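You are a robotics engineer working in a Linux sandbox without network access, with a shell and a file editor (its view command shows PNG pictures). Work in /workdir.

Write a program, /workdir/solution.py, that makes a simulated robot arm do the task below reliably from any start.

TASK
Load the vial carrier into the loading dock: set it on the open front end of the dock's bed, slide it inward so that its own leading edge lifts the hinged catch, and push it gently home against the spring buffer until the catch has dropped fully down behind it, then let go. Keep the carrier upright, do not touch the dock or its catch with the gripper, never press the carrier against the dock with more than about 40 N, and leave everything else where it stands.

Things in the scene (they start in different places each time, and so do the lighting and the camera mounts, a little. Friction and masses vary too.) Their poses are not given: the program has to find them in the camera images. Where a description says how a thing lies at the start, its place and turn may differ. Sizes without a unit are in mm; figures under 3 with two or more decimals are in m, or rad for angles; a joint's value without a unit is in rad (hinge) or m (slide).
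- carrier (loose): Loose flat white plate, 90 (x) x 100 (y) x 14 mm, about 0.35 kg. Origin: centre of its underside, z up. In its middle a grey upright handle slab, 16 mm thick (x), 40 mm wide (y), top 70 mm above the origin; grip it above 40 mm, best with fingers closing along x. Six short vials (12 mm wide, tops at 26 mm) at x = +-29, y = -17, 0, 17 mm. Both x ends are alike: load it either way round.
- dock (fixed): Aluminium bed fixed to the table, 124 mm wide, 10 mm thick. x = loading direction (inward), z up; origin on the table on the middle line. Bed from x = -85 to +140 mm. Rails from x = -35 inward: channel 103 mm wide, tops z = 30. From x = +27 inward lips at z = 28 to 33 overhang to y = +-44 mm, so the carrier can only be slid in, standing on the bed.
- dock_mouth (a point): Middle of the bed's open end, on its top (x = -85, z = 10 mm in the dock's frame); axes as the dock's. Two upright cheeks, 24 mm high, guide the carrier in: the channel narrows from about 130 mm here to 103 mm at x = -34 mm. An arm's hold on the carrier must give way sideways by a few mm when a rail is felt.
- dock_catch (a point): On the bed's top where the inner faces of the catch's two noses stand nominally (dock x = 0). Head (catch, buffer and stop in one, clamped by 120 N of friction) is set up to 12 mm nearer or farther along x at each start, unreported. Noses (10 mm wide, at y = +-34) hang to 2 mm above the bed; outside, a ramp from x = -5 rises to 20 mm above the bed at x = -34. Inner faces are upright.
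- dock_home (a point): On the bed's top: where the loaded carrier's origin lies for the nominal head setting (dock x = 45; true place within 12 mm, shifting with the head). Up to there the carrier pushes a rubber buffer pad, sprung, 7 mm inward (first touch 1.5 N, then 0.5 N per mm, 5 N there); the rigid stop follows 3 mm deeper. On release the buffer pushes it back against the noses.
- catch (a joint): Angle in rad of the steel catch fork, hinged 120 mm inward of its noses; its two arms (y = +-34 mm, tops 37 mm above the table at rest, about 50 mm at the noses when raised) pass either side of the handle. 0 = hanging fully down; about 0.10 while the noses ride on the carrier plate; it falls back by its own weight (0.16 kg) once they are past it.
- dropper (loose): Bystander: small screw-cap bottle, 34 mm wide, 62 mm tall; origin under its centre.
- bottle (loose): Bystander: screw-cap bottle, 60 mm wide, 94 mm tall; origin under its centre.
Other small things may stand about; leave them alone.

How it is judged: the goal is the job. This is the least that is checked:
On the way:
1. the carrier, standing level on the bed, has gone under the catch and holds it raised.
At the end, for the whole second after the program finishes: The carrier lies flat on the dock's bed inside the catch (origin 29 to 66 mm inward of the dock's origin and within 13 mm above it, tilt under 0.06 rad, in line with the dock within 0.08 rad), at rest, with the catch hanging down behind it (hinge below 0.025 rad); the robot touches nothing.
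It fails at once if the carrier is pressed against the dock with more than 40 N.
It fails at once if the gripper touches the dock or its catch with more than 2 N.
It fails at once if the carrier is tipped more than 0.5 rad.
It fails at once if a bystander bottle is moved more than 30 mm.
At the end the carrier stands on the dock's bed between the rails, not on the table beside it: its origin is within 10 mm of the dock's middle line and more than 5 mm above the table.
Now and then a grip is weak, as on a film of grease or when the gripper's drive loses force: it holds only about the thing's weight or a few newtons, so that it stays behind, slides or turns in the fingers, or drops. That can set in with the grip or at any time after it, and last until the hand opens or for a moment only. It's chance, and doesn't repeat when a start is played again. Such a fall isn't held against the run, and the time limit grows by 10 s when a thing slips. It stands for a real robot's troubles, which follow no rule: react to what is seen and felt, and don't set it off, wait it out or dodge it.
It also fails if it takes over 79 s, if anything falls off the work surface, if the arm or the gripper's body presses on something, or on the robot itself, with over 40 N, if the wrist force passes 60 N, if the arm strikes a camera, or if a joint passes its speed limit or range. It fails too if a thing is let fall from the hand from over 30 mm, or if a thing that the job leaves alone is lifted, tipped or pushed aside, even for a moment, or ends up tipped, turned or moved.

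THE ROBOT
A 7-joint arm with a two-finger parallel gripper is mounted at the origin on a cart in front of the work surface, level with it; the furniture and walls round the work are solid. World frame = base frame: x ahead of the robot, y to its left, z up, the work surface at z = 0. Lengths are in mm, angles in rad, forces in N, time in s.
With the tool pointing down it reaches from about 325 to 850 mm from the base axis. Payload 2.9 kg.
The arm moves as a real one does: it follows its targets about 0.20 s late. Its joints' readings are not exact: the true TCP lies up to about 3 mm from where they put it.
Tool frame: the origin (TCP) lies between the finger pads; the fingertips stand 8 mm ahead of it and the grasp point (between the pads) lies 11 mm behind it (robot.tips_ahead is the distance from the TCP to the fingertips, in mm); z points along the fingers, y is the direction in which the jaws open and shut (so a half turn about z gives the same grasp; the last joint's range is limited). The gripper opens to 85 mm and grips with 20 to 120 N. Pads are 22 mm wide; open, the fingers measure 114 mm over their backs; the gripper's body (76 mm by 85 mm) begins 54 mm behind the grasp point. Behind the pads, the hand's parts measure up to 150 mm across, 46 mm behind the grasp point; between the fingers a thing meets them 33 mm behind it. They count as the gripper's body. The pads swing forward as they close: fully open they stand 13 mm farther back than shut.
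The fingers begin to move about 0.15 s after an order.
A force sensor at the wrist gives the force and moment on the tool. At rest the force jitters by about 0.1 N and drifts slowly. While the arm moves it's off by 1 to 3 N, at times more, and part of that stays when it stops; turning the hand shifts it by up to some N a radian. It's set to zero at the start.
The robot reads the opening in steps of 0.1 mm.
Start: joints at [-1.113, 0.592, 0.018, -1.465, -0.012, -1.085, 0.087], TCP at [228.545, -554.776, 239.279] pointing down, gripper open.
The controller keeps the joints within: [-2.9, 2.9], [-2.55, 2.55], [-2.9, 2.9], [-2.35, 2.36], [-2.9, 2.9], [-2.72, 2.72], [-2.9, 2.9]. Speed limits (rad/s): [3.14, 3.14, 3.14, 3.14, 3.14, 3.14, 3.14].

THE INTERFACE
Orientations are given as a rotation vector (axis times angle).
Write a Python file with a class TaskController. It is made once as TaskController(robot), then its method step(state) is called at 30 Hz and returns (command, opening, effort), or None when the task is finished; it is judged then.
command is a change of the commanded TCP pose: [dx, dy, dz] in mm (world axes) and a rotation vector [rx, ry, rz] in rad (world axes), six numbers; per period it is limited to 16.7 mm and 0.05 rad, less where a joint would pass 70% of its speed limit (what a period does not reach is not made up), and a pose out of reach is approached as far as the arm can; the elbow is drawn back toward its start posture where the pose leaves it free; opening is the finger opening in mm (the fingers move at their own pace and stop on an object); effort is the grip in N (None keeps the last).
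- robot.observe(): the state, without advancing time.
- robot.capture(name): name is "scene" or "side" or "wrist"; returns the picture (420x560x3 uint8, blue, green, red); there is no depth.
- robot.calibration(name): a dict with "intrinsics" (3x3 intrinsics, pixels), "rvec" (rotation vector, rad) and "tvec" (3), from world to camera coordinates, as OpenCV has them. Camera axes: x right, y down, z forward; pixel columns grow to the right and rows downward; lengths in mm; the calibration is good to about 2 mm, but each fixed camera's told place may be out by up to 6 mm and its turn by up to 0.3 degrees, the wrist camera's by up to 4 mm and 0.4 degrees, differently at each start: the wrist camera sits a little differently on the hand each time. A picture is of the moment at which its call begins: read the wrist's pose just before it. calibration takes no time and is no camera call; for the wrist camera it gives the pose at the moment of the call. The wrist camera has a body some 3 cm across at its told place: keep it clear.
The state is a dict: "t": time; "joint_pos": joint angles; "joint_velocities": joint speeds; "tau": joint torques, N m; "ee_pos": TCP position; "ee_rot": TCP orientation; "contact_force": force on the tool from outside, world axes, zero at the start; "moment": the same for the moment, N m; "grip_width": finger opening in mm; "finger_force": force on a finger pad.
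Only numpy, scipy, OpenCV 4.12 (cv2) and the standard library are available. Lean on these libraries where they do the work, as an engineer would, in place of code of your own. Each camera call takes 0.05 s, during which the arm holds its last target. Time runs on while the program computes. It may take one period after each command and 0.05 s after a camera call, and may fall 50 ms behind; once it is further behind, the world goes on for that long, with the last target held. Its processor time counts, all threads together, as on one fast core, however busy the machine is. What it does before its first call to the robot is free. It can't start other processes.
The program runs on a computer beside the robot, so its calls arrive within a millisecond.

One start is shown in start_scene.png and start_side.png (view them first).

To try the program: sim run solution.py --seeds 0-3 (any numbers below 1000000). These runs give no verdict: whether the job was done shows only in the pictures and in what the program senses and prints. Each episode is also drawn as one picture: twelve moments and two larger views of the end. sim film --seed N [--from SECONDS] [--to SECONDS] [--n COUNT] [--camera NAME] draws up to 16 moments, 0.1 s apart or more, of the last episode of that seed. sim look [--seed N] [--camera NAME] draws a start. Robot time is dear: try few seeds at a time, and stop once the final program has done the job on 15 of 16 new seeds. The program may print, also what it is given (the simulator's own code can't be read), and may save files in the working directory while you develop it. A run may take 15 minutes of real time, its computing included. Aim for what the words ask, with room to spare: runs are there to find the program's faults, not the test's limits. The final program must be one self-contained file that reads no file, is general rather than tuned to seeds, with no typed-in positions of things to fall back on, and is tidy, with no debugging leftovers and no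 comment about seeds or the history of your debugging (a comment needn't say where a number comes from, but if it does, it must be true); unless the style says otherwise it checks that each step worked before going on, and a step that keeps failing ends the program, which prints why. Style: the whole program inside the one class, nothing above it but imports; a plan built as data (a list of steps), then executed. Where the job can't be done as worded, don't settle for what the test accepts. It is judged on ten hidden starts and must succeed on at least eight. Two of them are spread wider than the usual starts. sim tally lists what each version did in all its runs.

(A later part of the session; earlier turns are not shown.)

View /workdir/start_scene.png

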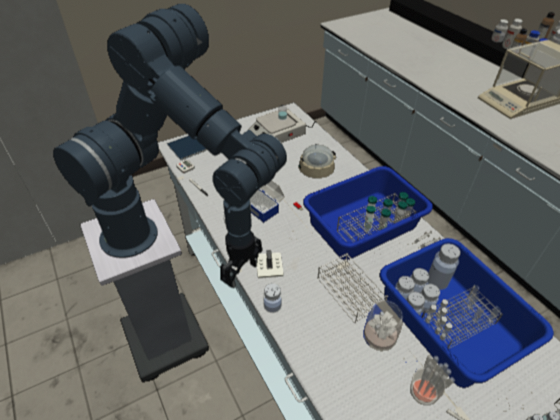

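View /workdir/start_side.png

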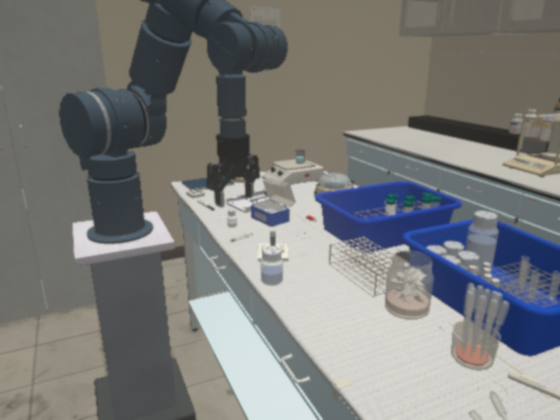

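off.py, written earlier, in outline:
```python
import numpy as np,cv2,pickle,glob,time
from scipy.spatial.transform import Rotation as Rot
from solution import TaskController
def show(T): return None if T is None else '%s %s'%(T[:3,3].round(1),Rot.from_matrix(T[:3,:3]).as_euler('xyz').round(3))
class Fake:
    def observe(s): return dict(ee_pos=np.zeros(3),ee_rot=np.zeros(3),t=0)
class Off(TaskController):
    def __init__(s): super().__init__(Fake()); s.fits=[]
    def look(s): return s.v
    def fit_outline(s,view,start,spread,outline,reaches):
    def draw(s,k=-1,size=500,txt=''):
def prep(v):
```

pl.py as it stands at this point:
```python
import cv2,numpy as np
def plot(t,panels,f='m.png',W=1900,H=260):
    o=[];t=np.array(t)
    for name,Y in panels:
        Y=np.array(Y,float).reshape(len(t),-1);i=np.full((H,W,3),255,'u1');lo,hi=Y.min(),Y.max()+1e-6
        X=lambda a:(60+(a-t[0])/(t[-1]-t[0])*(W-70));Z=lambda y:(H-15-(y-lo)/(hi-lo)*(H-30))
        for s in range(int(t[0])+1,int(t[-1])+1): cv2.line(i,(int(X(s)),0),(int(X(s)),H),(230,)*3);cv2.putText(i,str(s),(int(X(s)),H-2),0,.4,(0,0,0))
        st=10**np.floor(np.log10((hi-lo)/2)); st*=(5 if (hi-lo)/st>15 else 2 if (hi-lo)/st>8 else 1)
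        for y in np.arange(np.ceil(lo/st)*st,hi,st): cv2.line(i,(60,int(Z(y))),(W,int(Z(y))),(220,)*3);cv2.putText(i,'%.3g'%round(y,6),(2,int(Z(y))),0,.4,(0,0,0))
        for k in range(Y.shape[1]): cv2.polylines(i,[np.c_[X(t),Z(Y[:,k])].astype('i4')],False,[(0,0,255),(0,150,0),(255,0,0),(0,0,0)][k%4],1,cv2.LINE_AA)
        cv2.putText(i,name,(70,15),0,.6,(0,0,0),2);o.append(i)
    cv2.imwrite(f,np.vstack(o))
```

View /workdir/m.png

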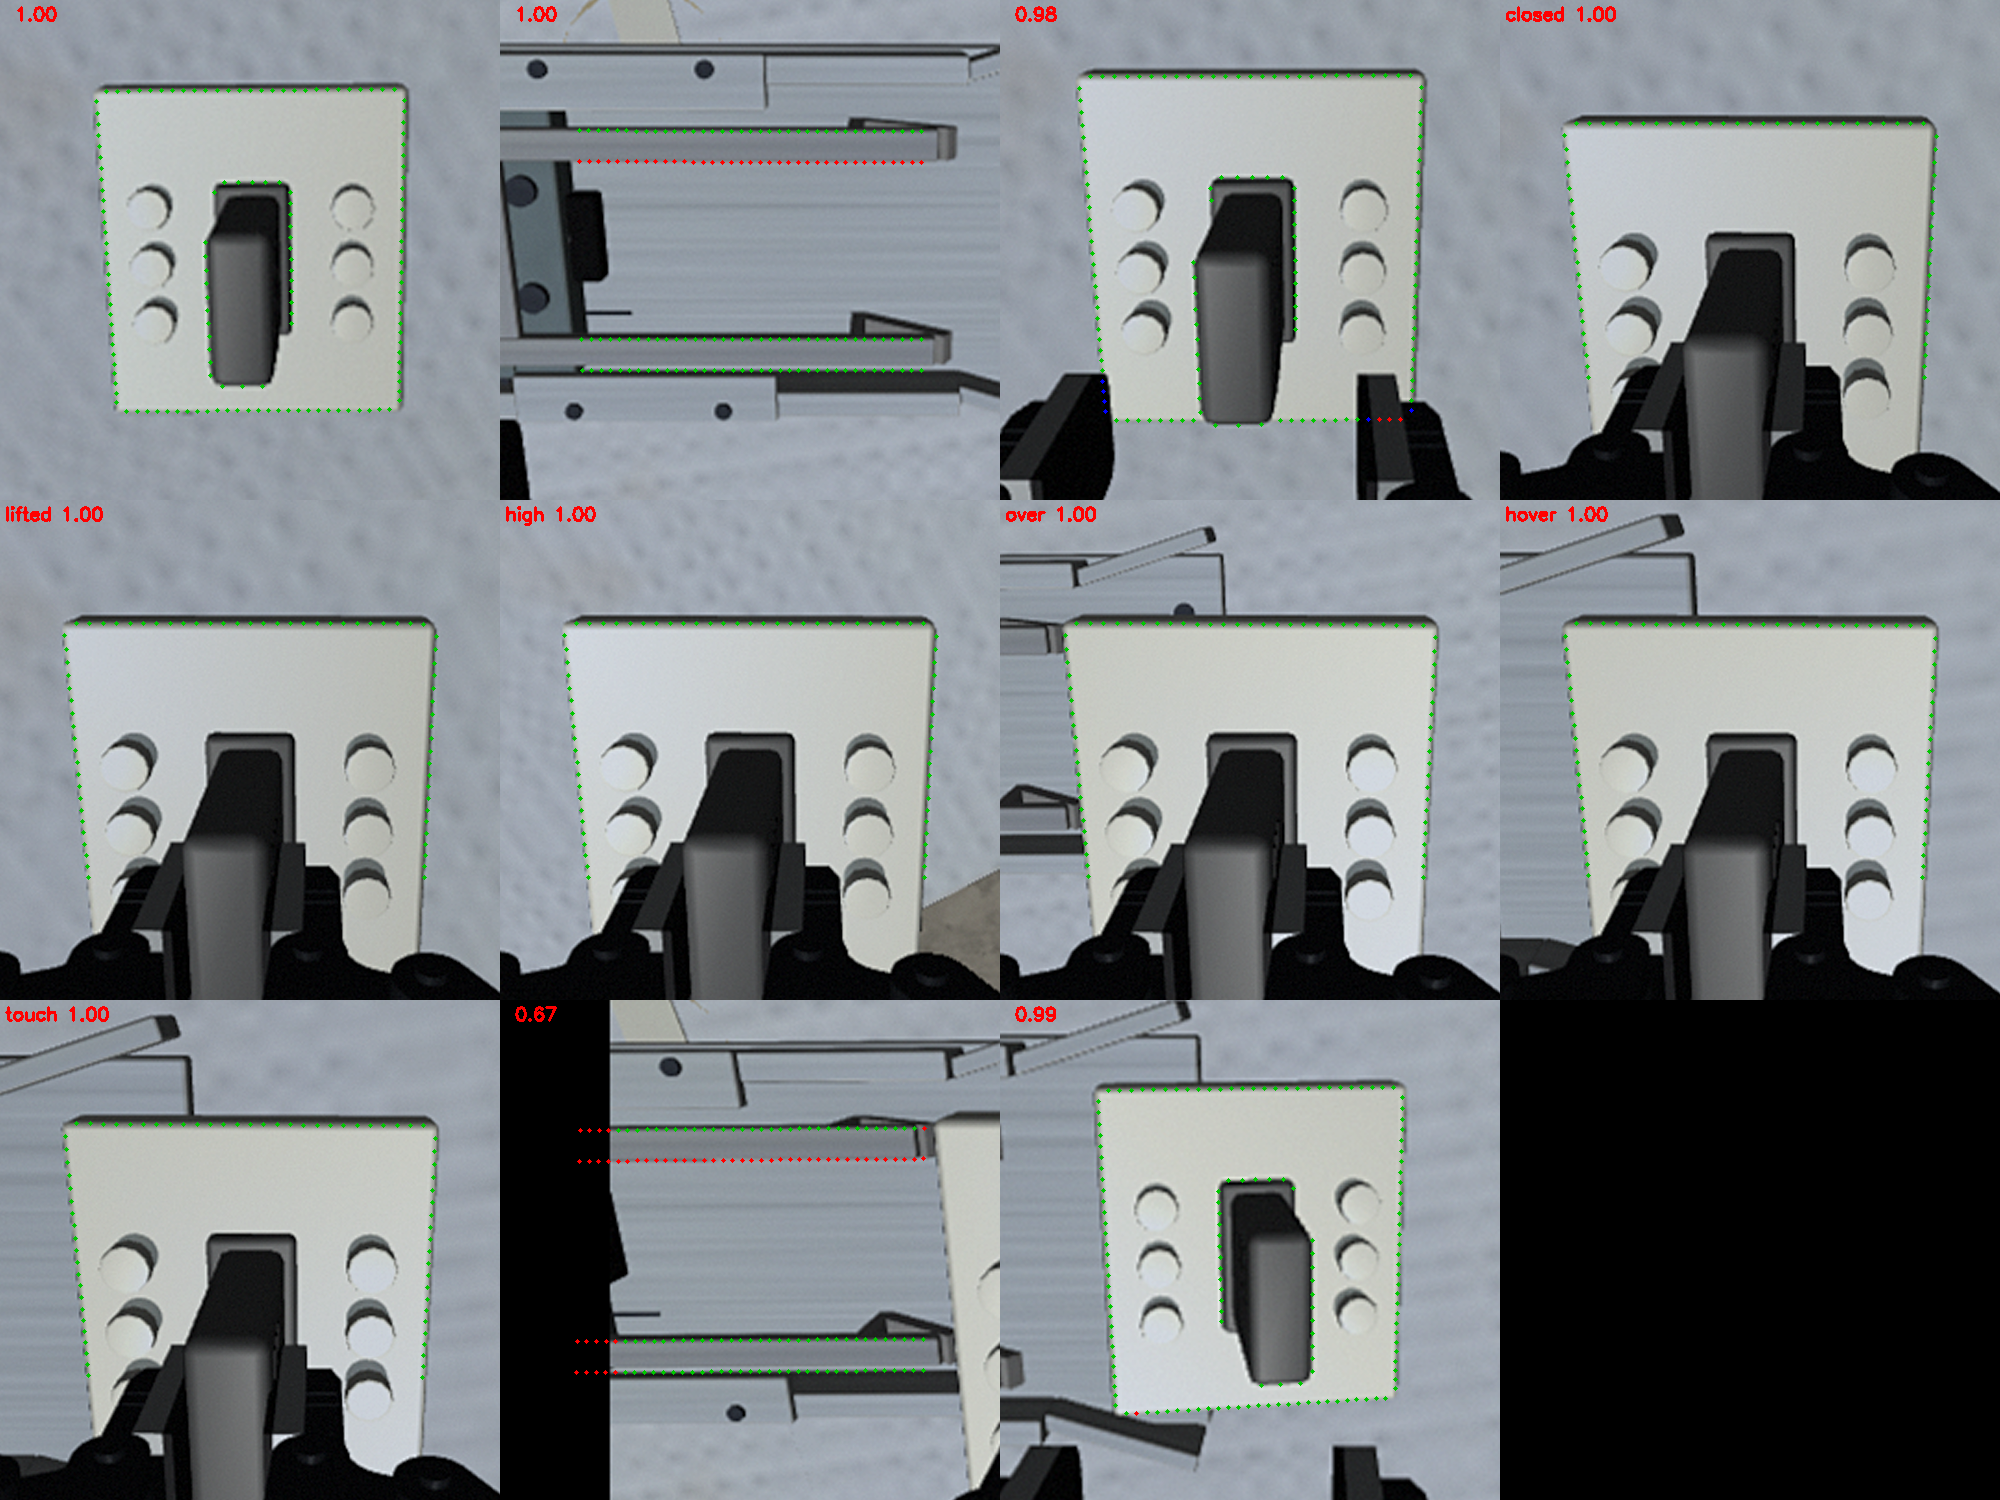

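```bash
cd /workdir; cat > devtail.py <<'E'

import pickle, time, os
np.set_printoptions(suppress=True,precision=3,linewidth=200)
Base=TaskController
def show(T): return None if T is None else '%s %s'%(T[:3,3].round(1),Rotation.from_matrix(T[:3,:3]).as_euler('xyz').round(3))
class TaskController(Base):
    def __init__(s,robot):
        super().__init__(robot); s.tag=''
        s.f=open('d/%s_%d.log'%(RUN,time.time_ns()),'wb',buffering=0); print(s.f.name)
        for n in [p['do'] for p in s.PLAN]+['free_hand']: setattr(s,n,s.wrap(n,getattr(s,n)))
    def wrap(s,n,f):
        def g():
            s.tag=n; s.t0=s.state['t']; s.pk=0
            yield from f()
            x=''
            if n=='measure_dock': x=show(s.dock)+' head %.1f'%s.head
            if n in('locate_carrier',): x=show(s.carrier)
            if n in('inspect',): x=show(np.linalg.inv(s.dock)@s.carrier)
            if n in('grasp','lift','set_down'): x=show(s.grip)+' '+s.place
            print('%.1f %s peak %.1f %s'%(s.state['t'],n,s.pk,x))
        return g
    def ctx(s): return {k:getattr(s,k) for k in('tag','dock','head','carrier','grip','aim','free_force','state')}
    def look(s):
        v=super().look(); s.f.write(pickle.dumps(('v',{k:v[k] for k in v if k!='colour'},s.ctx()))); return v
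    def measure_catch(s,*a):
        r=super().measure_catch(*a); print('   catch %.3f'%r); return r
    def step(s,st):
        s.pk=max(getattr(s,'pk',0),np.linalg.norm(st['contact_force']))
        r=super().step(st); r=s.inject(r); s.f.write(pickle.dumps(('s',r,s.ctx()))); return r
    def inject(s,r): return r
E
cat > mk.sh <<'E'
# usage: mk.sh runname [extra]
(cat solution.py; echo "RUN='$1'"; cat devtail.py; [ -n "$2" ] && cat $2) > dev.py; true
E
cat >> off.py <<'E'
def load(f):
    o=[];h=open(f,'rb')
    while 1:
        try:o.append(pickle.load(h))
        except EOFError:break
    return [(prep(v),c) for k,v,c in o if k=='v'],[(r,c) for k,r,c in o if k=='s']
def restore(S,c):
    for k in('dock','head','carrier','grip'): setattr(S,k,c[k])
E
cat > t6.py <<'E'
from off import *
from pl import plot
import sys
V,L=load(sys.argv[1]); L=[c for r,c in L if c['tag'] in('set_down','slide_in','push_home','let_go') and c['grip'] is not None]
S=Off(); P=[];A=[];F=[]
for c in L:
    s=c['state'];Di=np.linalg.inv(c['dock']);P.append((Di@S.pose(s['ee_pos'],s['ee_rot'])@c['grip'])[:3,3]);A.append((Di@c['aim']@c['grip'])[:3,3]);F.append(Di[:3,:3]@s['contact_force'])
P,A=np.array(P),np.array(A)
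plot([c['state']['t'] for c in L],[('x',np.c_[P[:,0],A[:,0]]),('y',np.clip(np.c_[P[:,1],A[:,1]],-4,4)),('z',np.clip(np.c_[P[:,2],A[:,2]],0,20)),('F',F)],f=sys.argv[2] if len(sys.argv)>2 else 'm.png')
E
sh mk.sh a; sim run dev.py --seeds 1-2
```

```text
seed 1: ran (42.97 s)
  peaks (forces smoothed over 0.04 s; joint_speed as a share of its limit): {'wrist_N': 7.47, 'joint_speed': 0.49}
  printed:
    d/a_1799219081955491588.log
    5.6 survey peak 4.0 
    7.9 measure_dock peak 2.5 [595.  111.4  -1.3] [0.    0.    0.314] head -4.6
    16.7 locate_carrier peak 4.2 [ 452.3 -379.9   -1.4] [-0.008  0.003 -0.467]
    20.4 grasp peak 4.0 [-3.3 -0.6 53.2] [-3.142  0.    -1.572] table
    21.4 lift peak 4.4 [-3.2 -0.6 53.1] [-3.142  0.    -1.573] table
    24.7 carry peak 5.9 
    31.4 set_down peak 5.3 [-3.1 -0.6 53.3] [-3.142  0.    -1.573] bed
    35.8 slide_in peak 6.9 
       catch 0.002
    39.4 push_home peak 7.4 
    40.7 let_go peak 7.7 
       catch 0.001
    41.6 inspect peak 2.5 [39.9  0.2 11.7] [ 0.001 -0.013  0.001]
    41.6 s: the carrier is loaded and the catch is down
seed 2: stopped at 43.80 s: the force at the wrist passed 60 N (43.8 s, 0.14 s of it while the program computed)
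  peaks (forces smoothed over 0.04 s; joint_speed as a share of its limit): {'wrist_N': 62.89, 'joint_speed': 0.47}
  printed:
    d/a_1799219081975272332.log
    5.7 survey peak 3.5 
    8.7 measure_dock peak 1.9 [556.7 125.3  -2.7] [ 0.     0.    -0.161] head 2.2
    12.1 locate_carrier peak 3.1 [ 396.8 -468.9   -3.4] [0.007 0.002 1.016]
    16.0 grasp peak 3.7 [-0.5  2.7 53.4] [ 3.142  0.    -1.569] table
    17.0 lift peak 9.1 [-0.5  2.8 53.4] [ 3.142  0.    -1.569] table
    20.8 carry peak 6.8 
    27.6 set_down peak 5.8 [-0.8  2.3 55.7] [ 3.142  0.    -1.566] bed
    32.3 slide_in peak 3.5 
       catch 0.005
    35.9 push_home peak 7.3 
    37.2 let_go peak 7.8 
    38.2 s: inspect failed: the carrier does not lie home (0.4 mm short)
    38.2 free_hand peak 0.0 
    39.4 locate_carrier peak 3.8 [602.6 116.1   7.5] [-0.092  0.002 -0.159]
    43.2 grasp peak 9.1 [-0.2  1.  47.6] [-3.094  0.    -1.573] table
seed 1 drawn, picture: /workdir/pics/film_9_1.png
seed 2 drawn, picture: /workdir/pics/film_9_2.png
2 run
```

```bash
cd /workdir; python3 t6.py d/a_1799219081955491588.log m2.png; cat > t7.py <<'E'
from off import *
import sys
o=[];S=Off()
for f in sys.argv[1:]:
    V,L=load(f)
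    for v,c in V:
        restore(S,c);S.v=v
        if c['tag'] in('push_home','inspect'):
            o.append(cv2.resize(cv2.convertScaleAbs(v['image'],alpha=1.4),(500,500)))
            a=S.measure_catch(v,S.dock);k=np.argmax([f[2] for f in S.fits[-3:]])-3;print(a,[round(f[2],2) for f in S.fits[-3:]]);o.append(S.draw(k,txt='%.3f'%a))
        if c['tag']=='inspect' or c['tag']=='grasp' and c['grip'] is None and c['state']['t']>30:
            C=S.refit_carrier(v,S.carrier);print(show(np.linalg.inv(S.dock)@S.fits[-1][1]));o.append(S.draw())
sheet(o,4)
E
python3 t7.py d/a_*
```

View /workdir/m.png

View /workdir/m2.png

```text
0.0017067545330768494 [np.float64(0.86), np.float64(0.86), np.float64(0.87)]
0.0007003314461300748 [np.float64(1.0), np.float64(1.0), np.float64(1.0)]
[39.9  0.2 11.7] [ 0.001 -0.013  0.001]
0.0048275019896173955 [np.float64(0.57), np.float64(0.58), np.float64(0.6)]
-0.025316705452511253 [np.float64(0.68), np.float64(0.7), np.float64(0.76)]
[46.8 -1.7 10.5] [-0.078 -0.006 -0.007]
[47.1 -1.5  9.9] [-0.105 -0.002  0.003]
```

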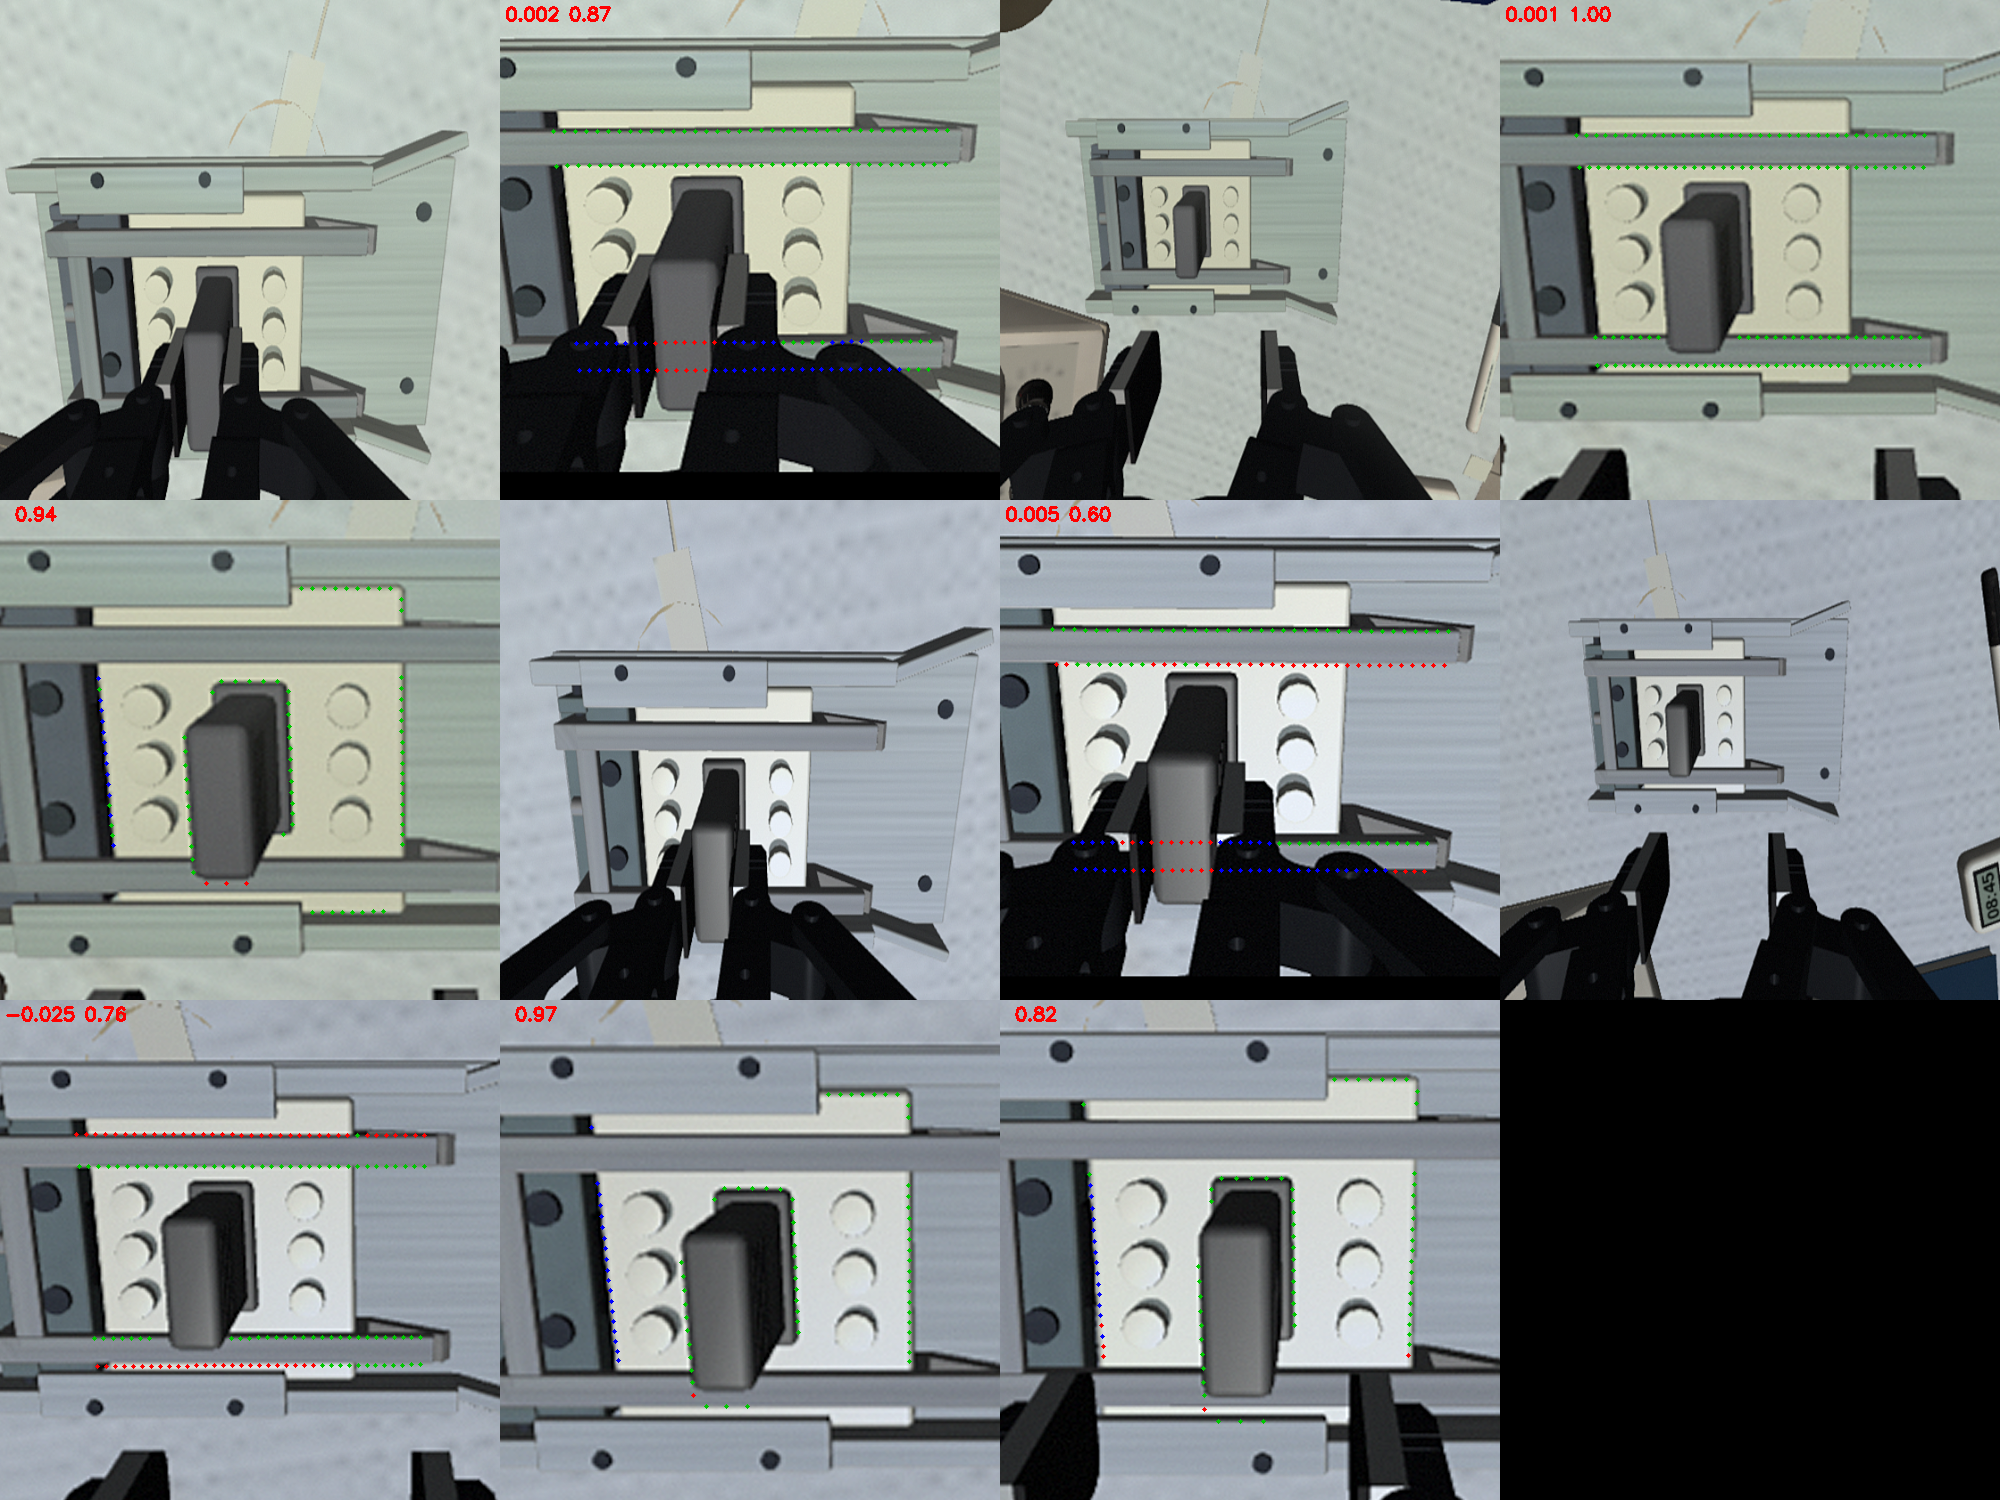

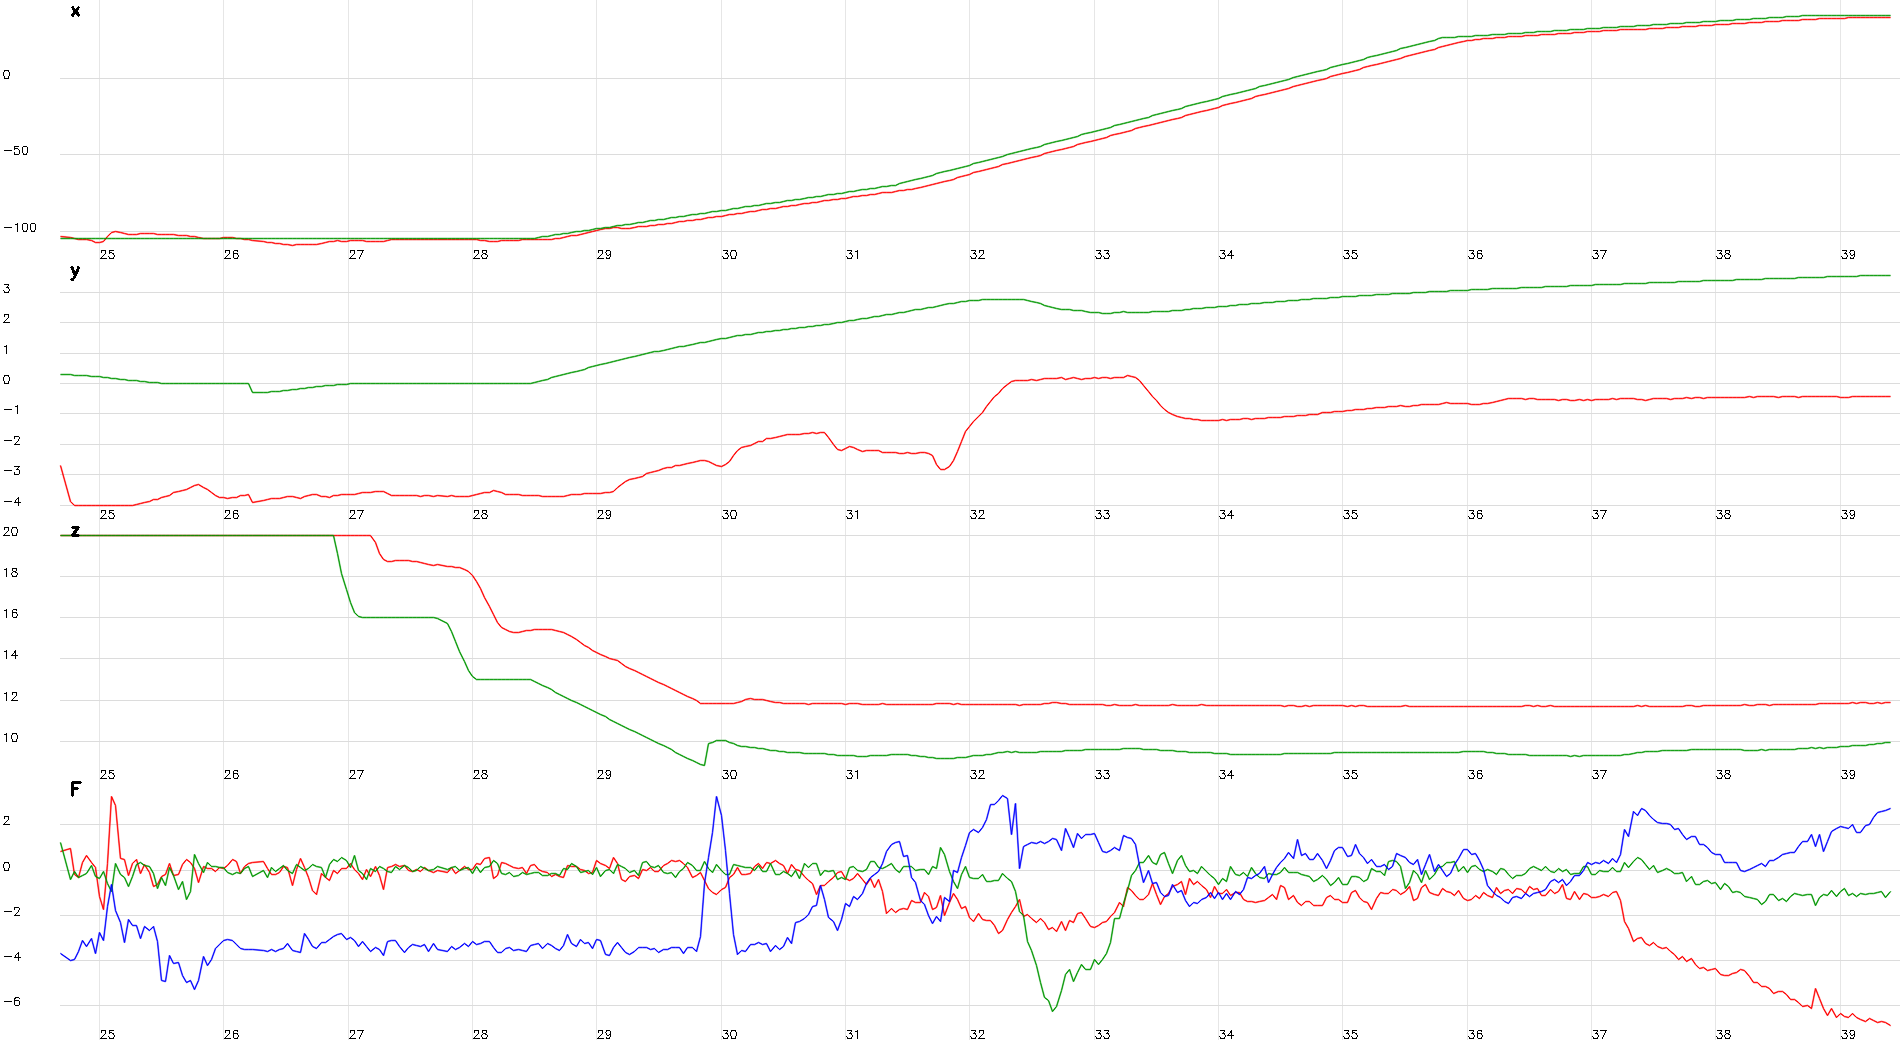

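```bash
cd /workdir; cat > t8.py <<'E'
from off import *
from pl import plot
import sys
S=Off();pan=[]
for f in sys.argv[1:]:
    V,L=load(f);L=[c for r,c in L][:720]
    E=np.array([S.gap(c['aim'],S.pose(c['state']['ee_pos'],c['state']['ee_rot'])) for c in L])
    pan+=[('e',np.clip(E[:,:3],-8,8)),('r',np.clip(E[:,3:],-.02,.02))]
plot([c['state']['t'] for c in L],pan)
E
python3 t8.py d/a_*
```

View /workdir/m.png

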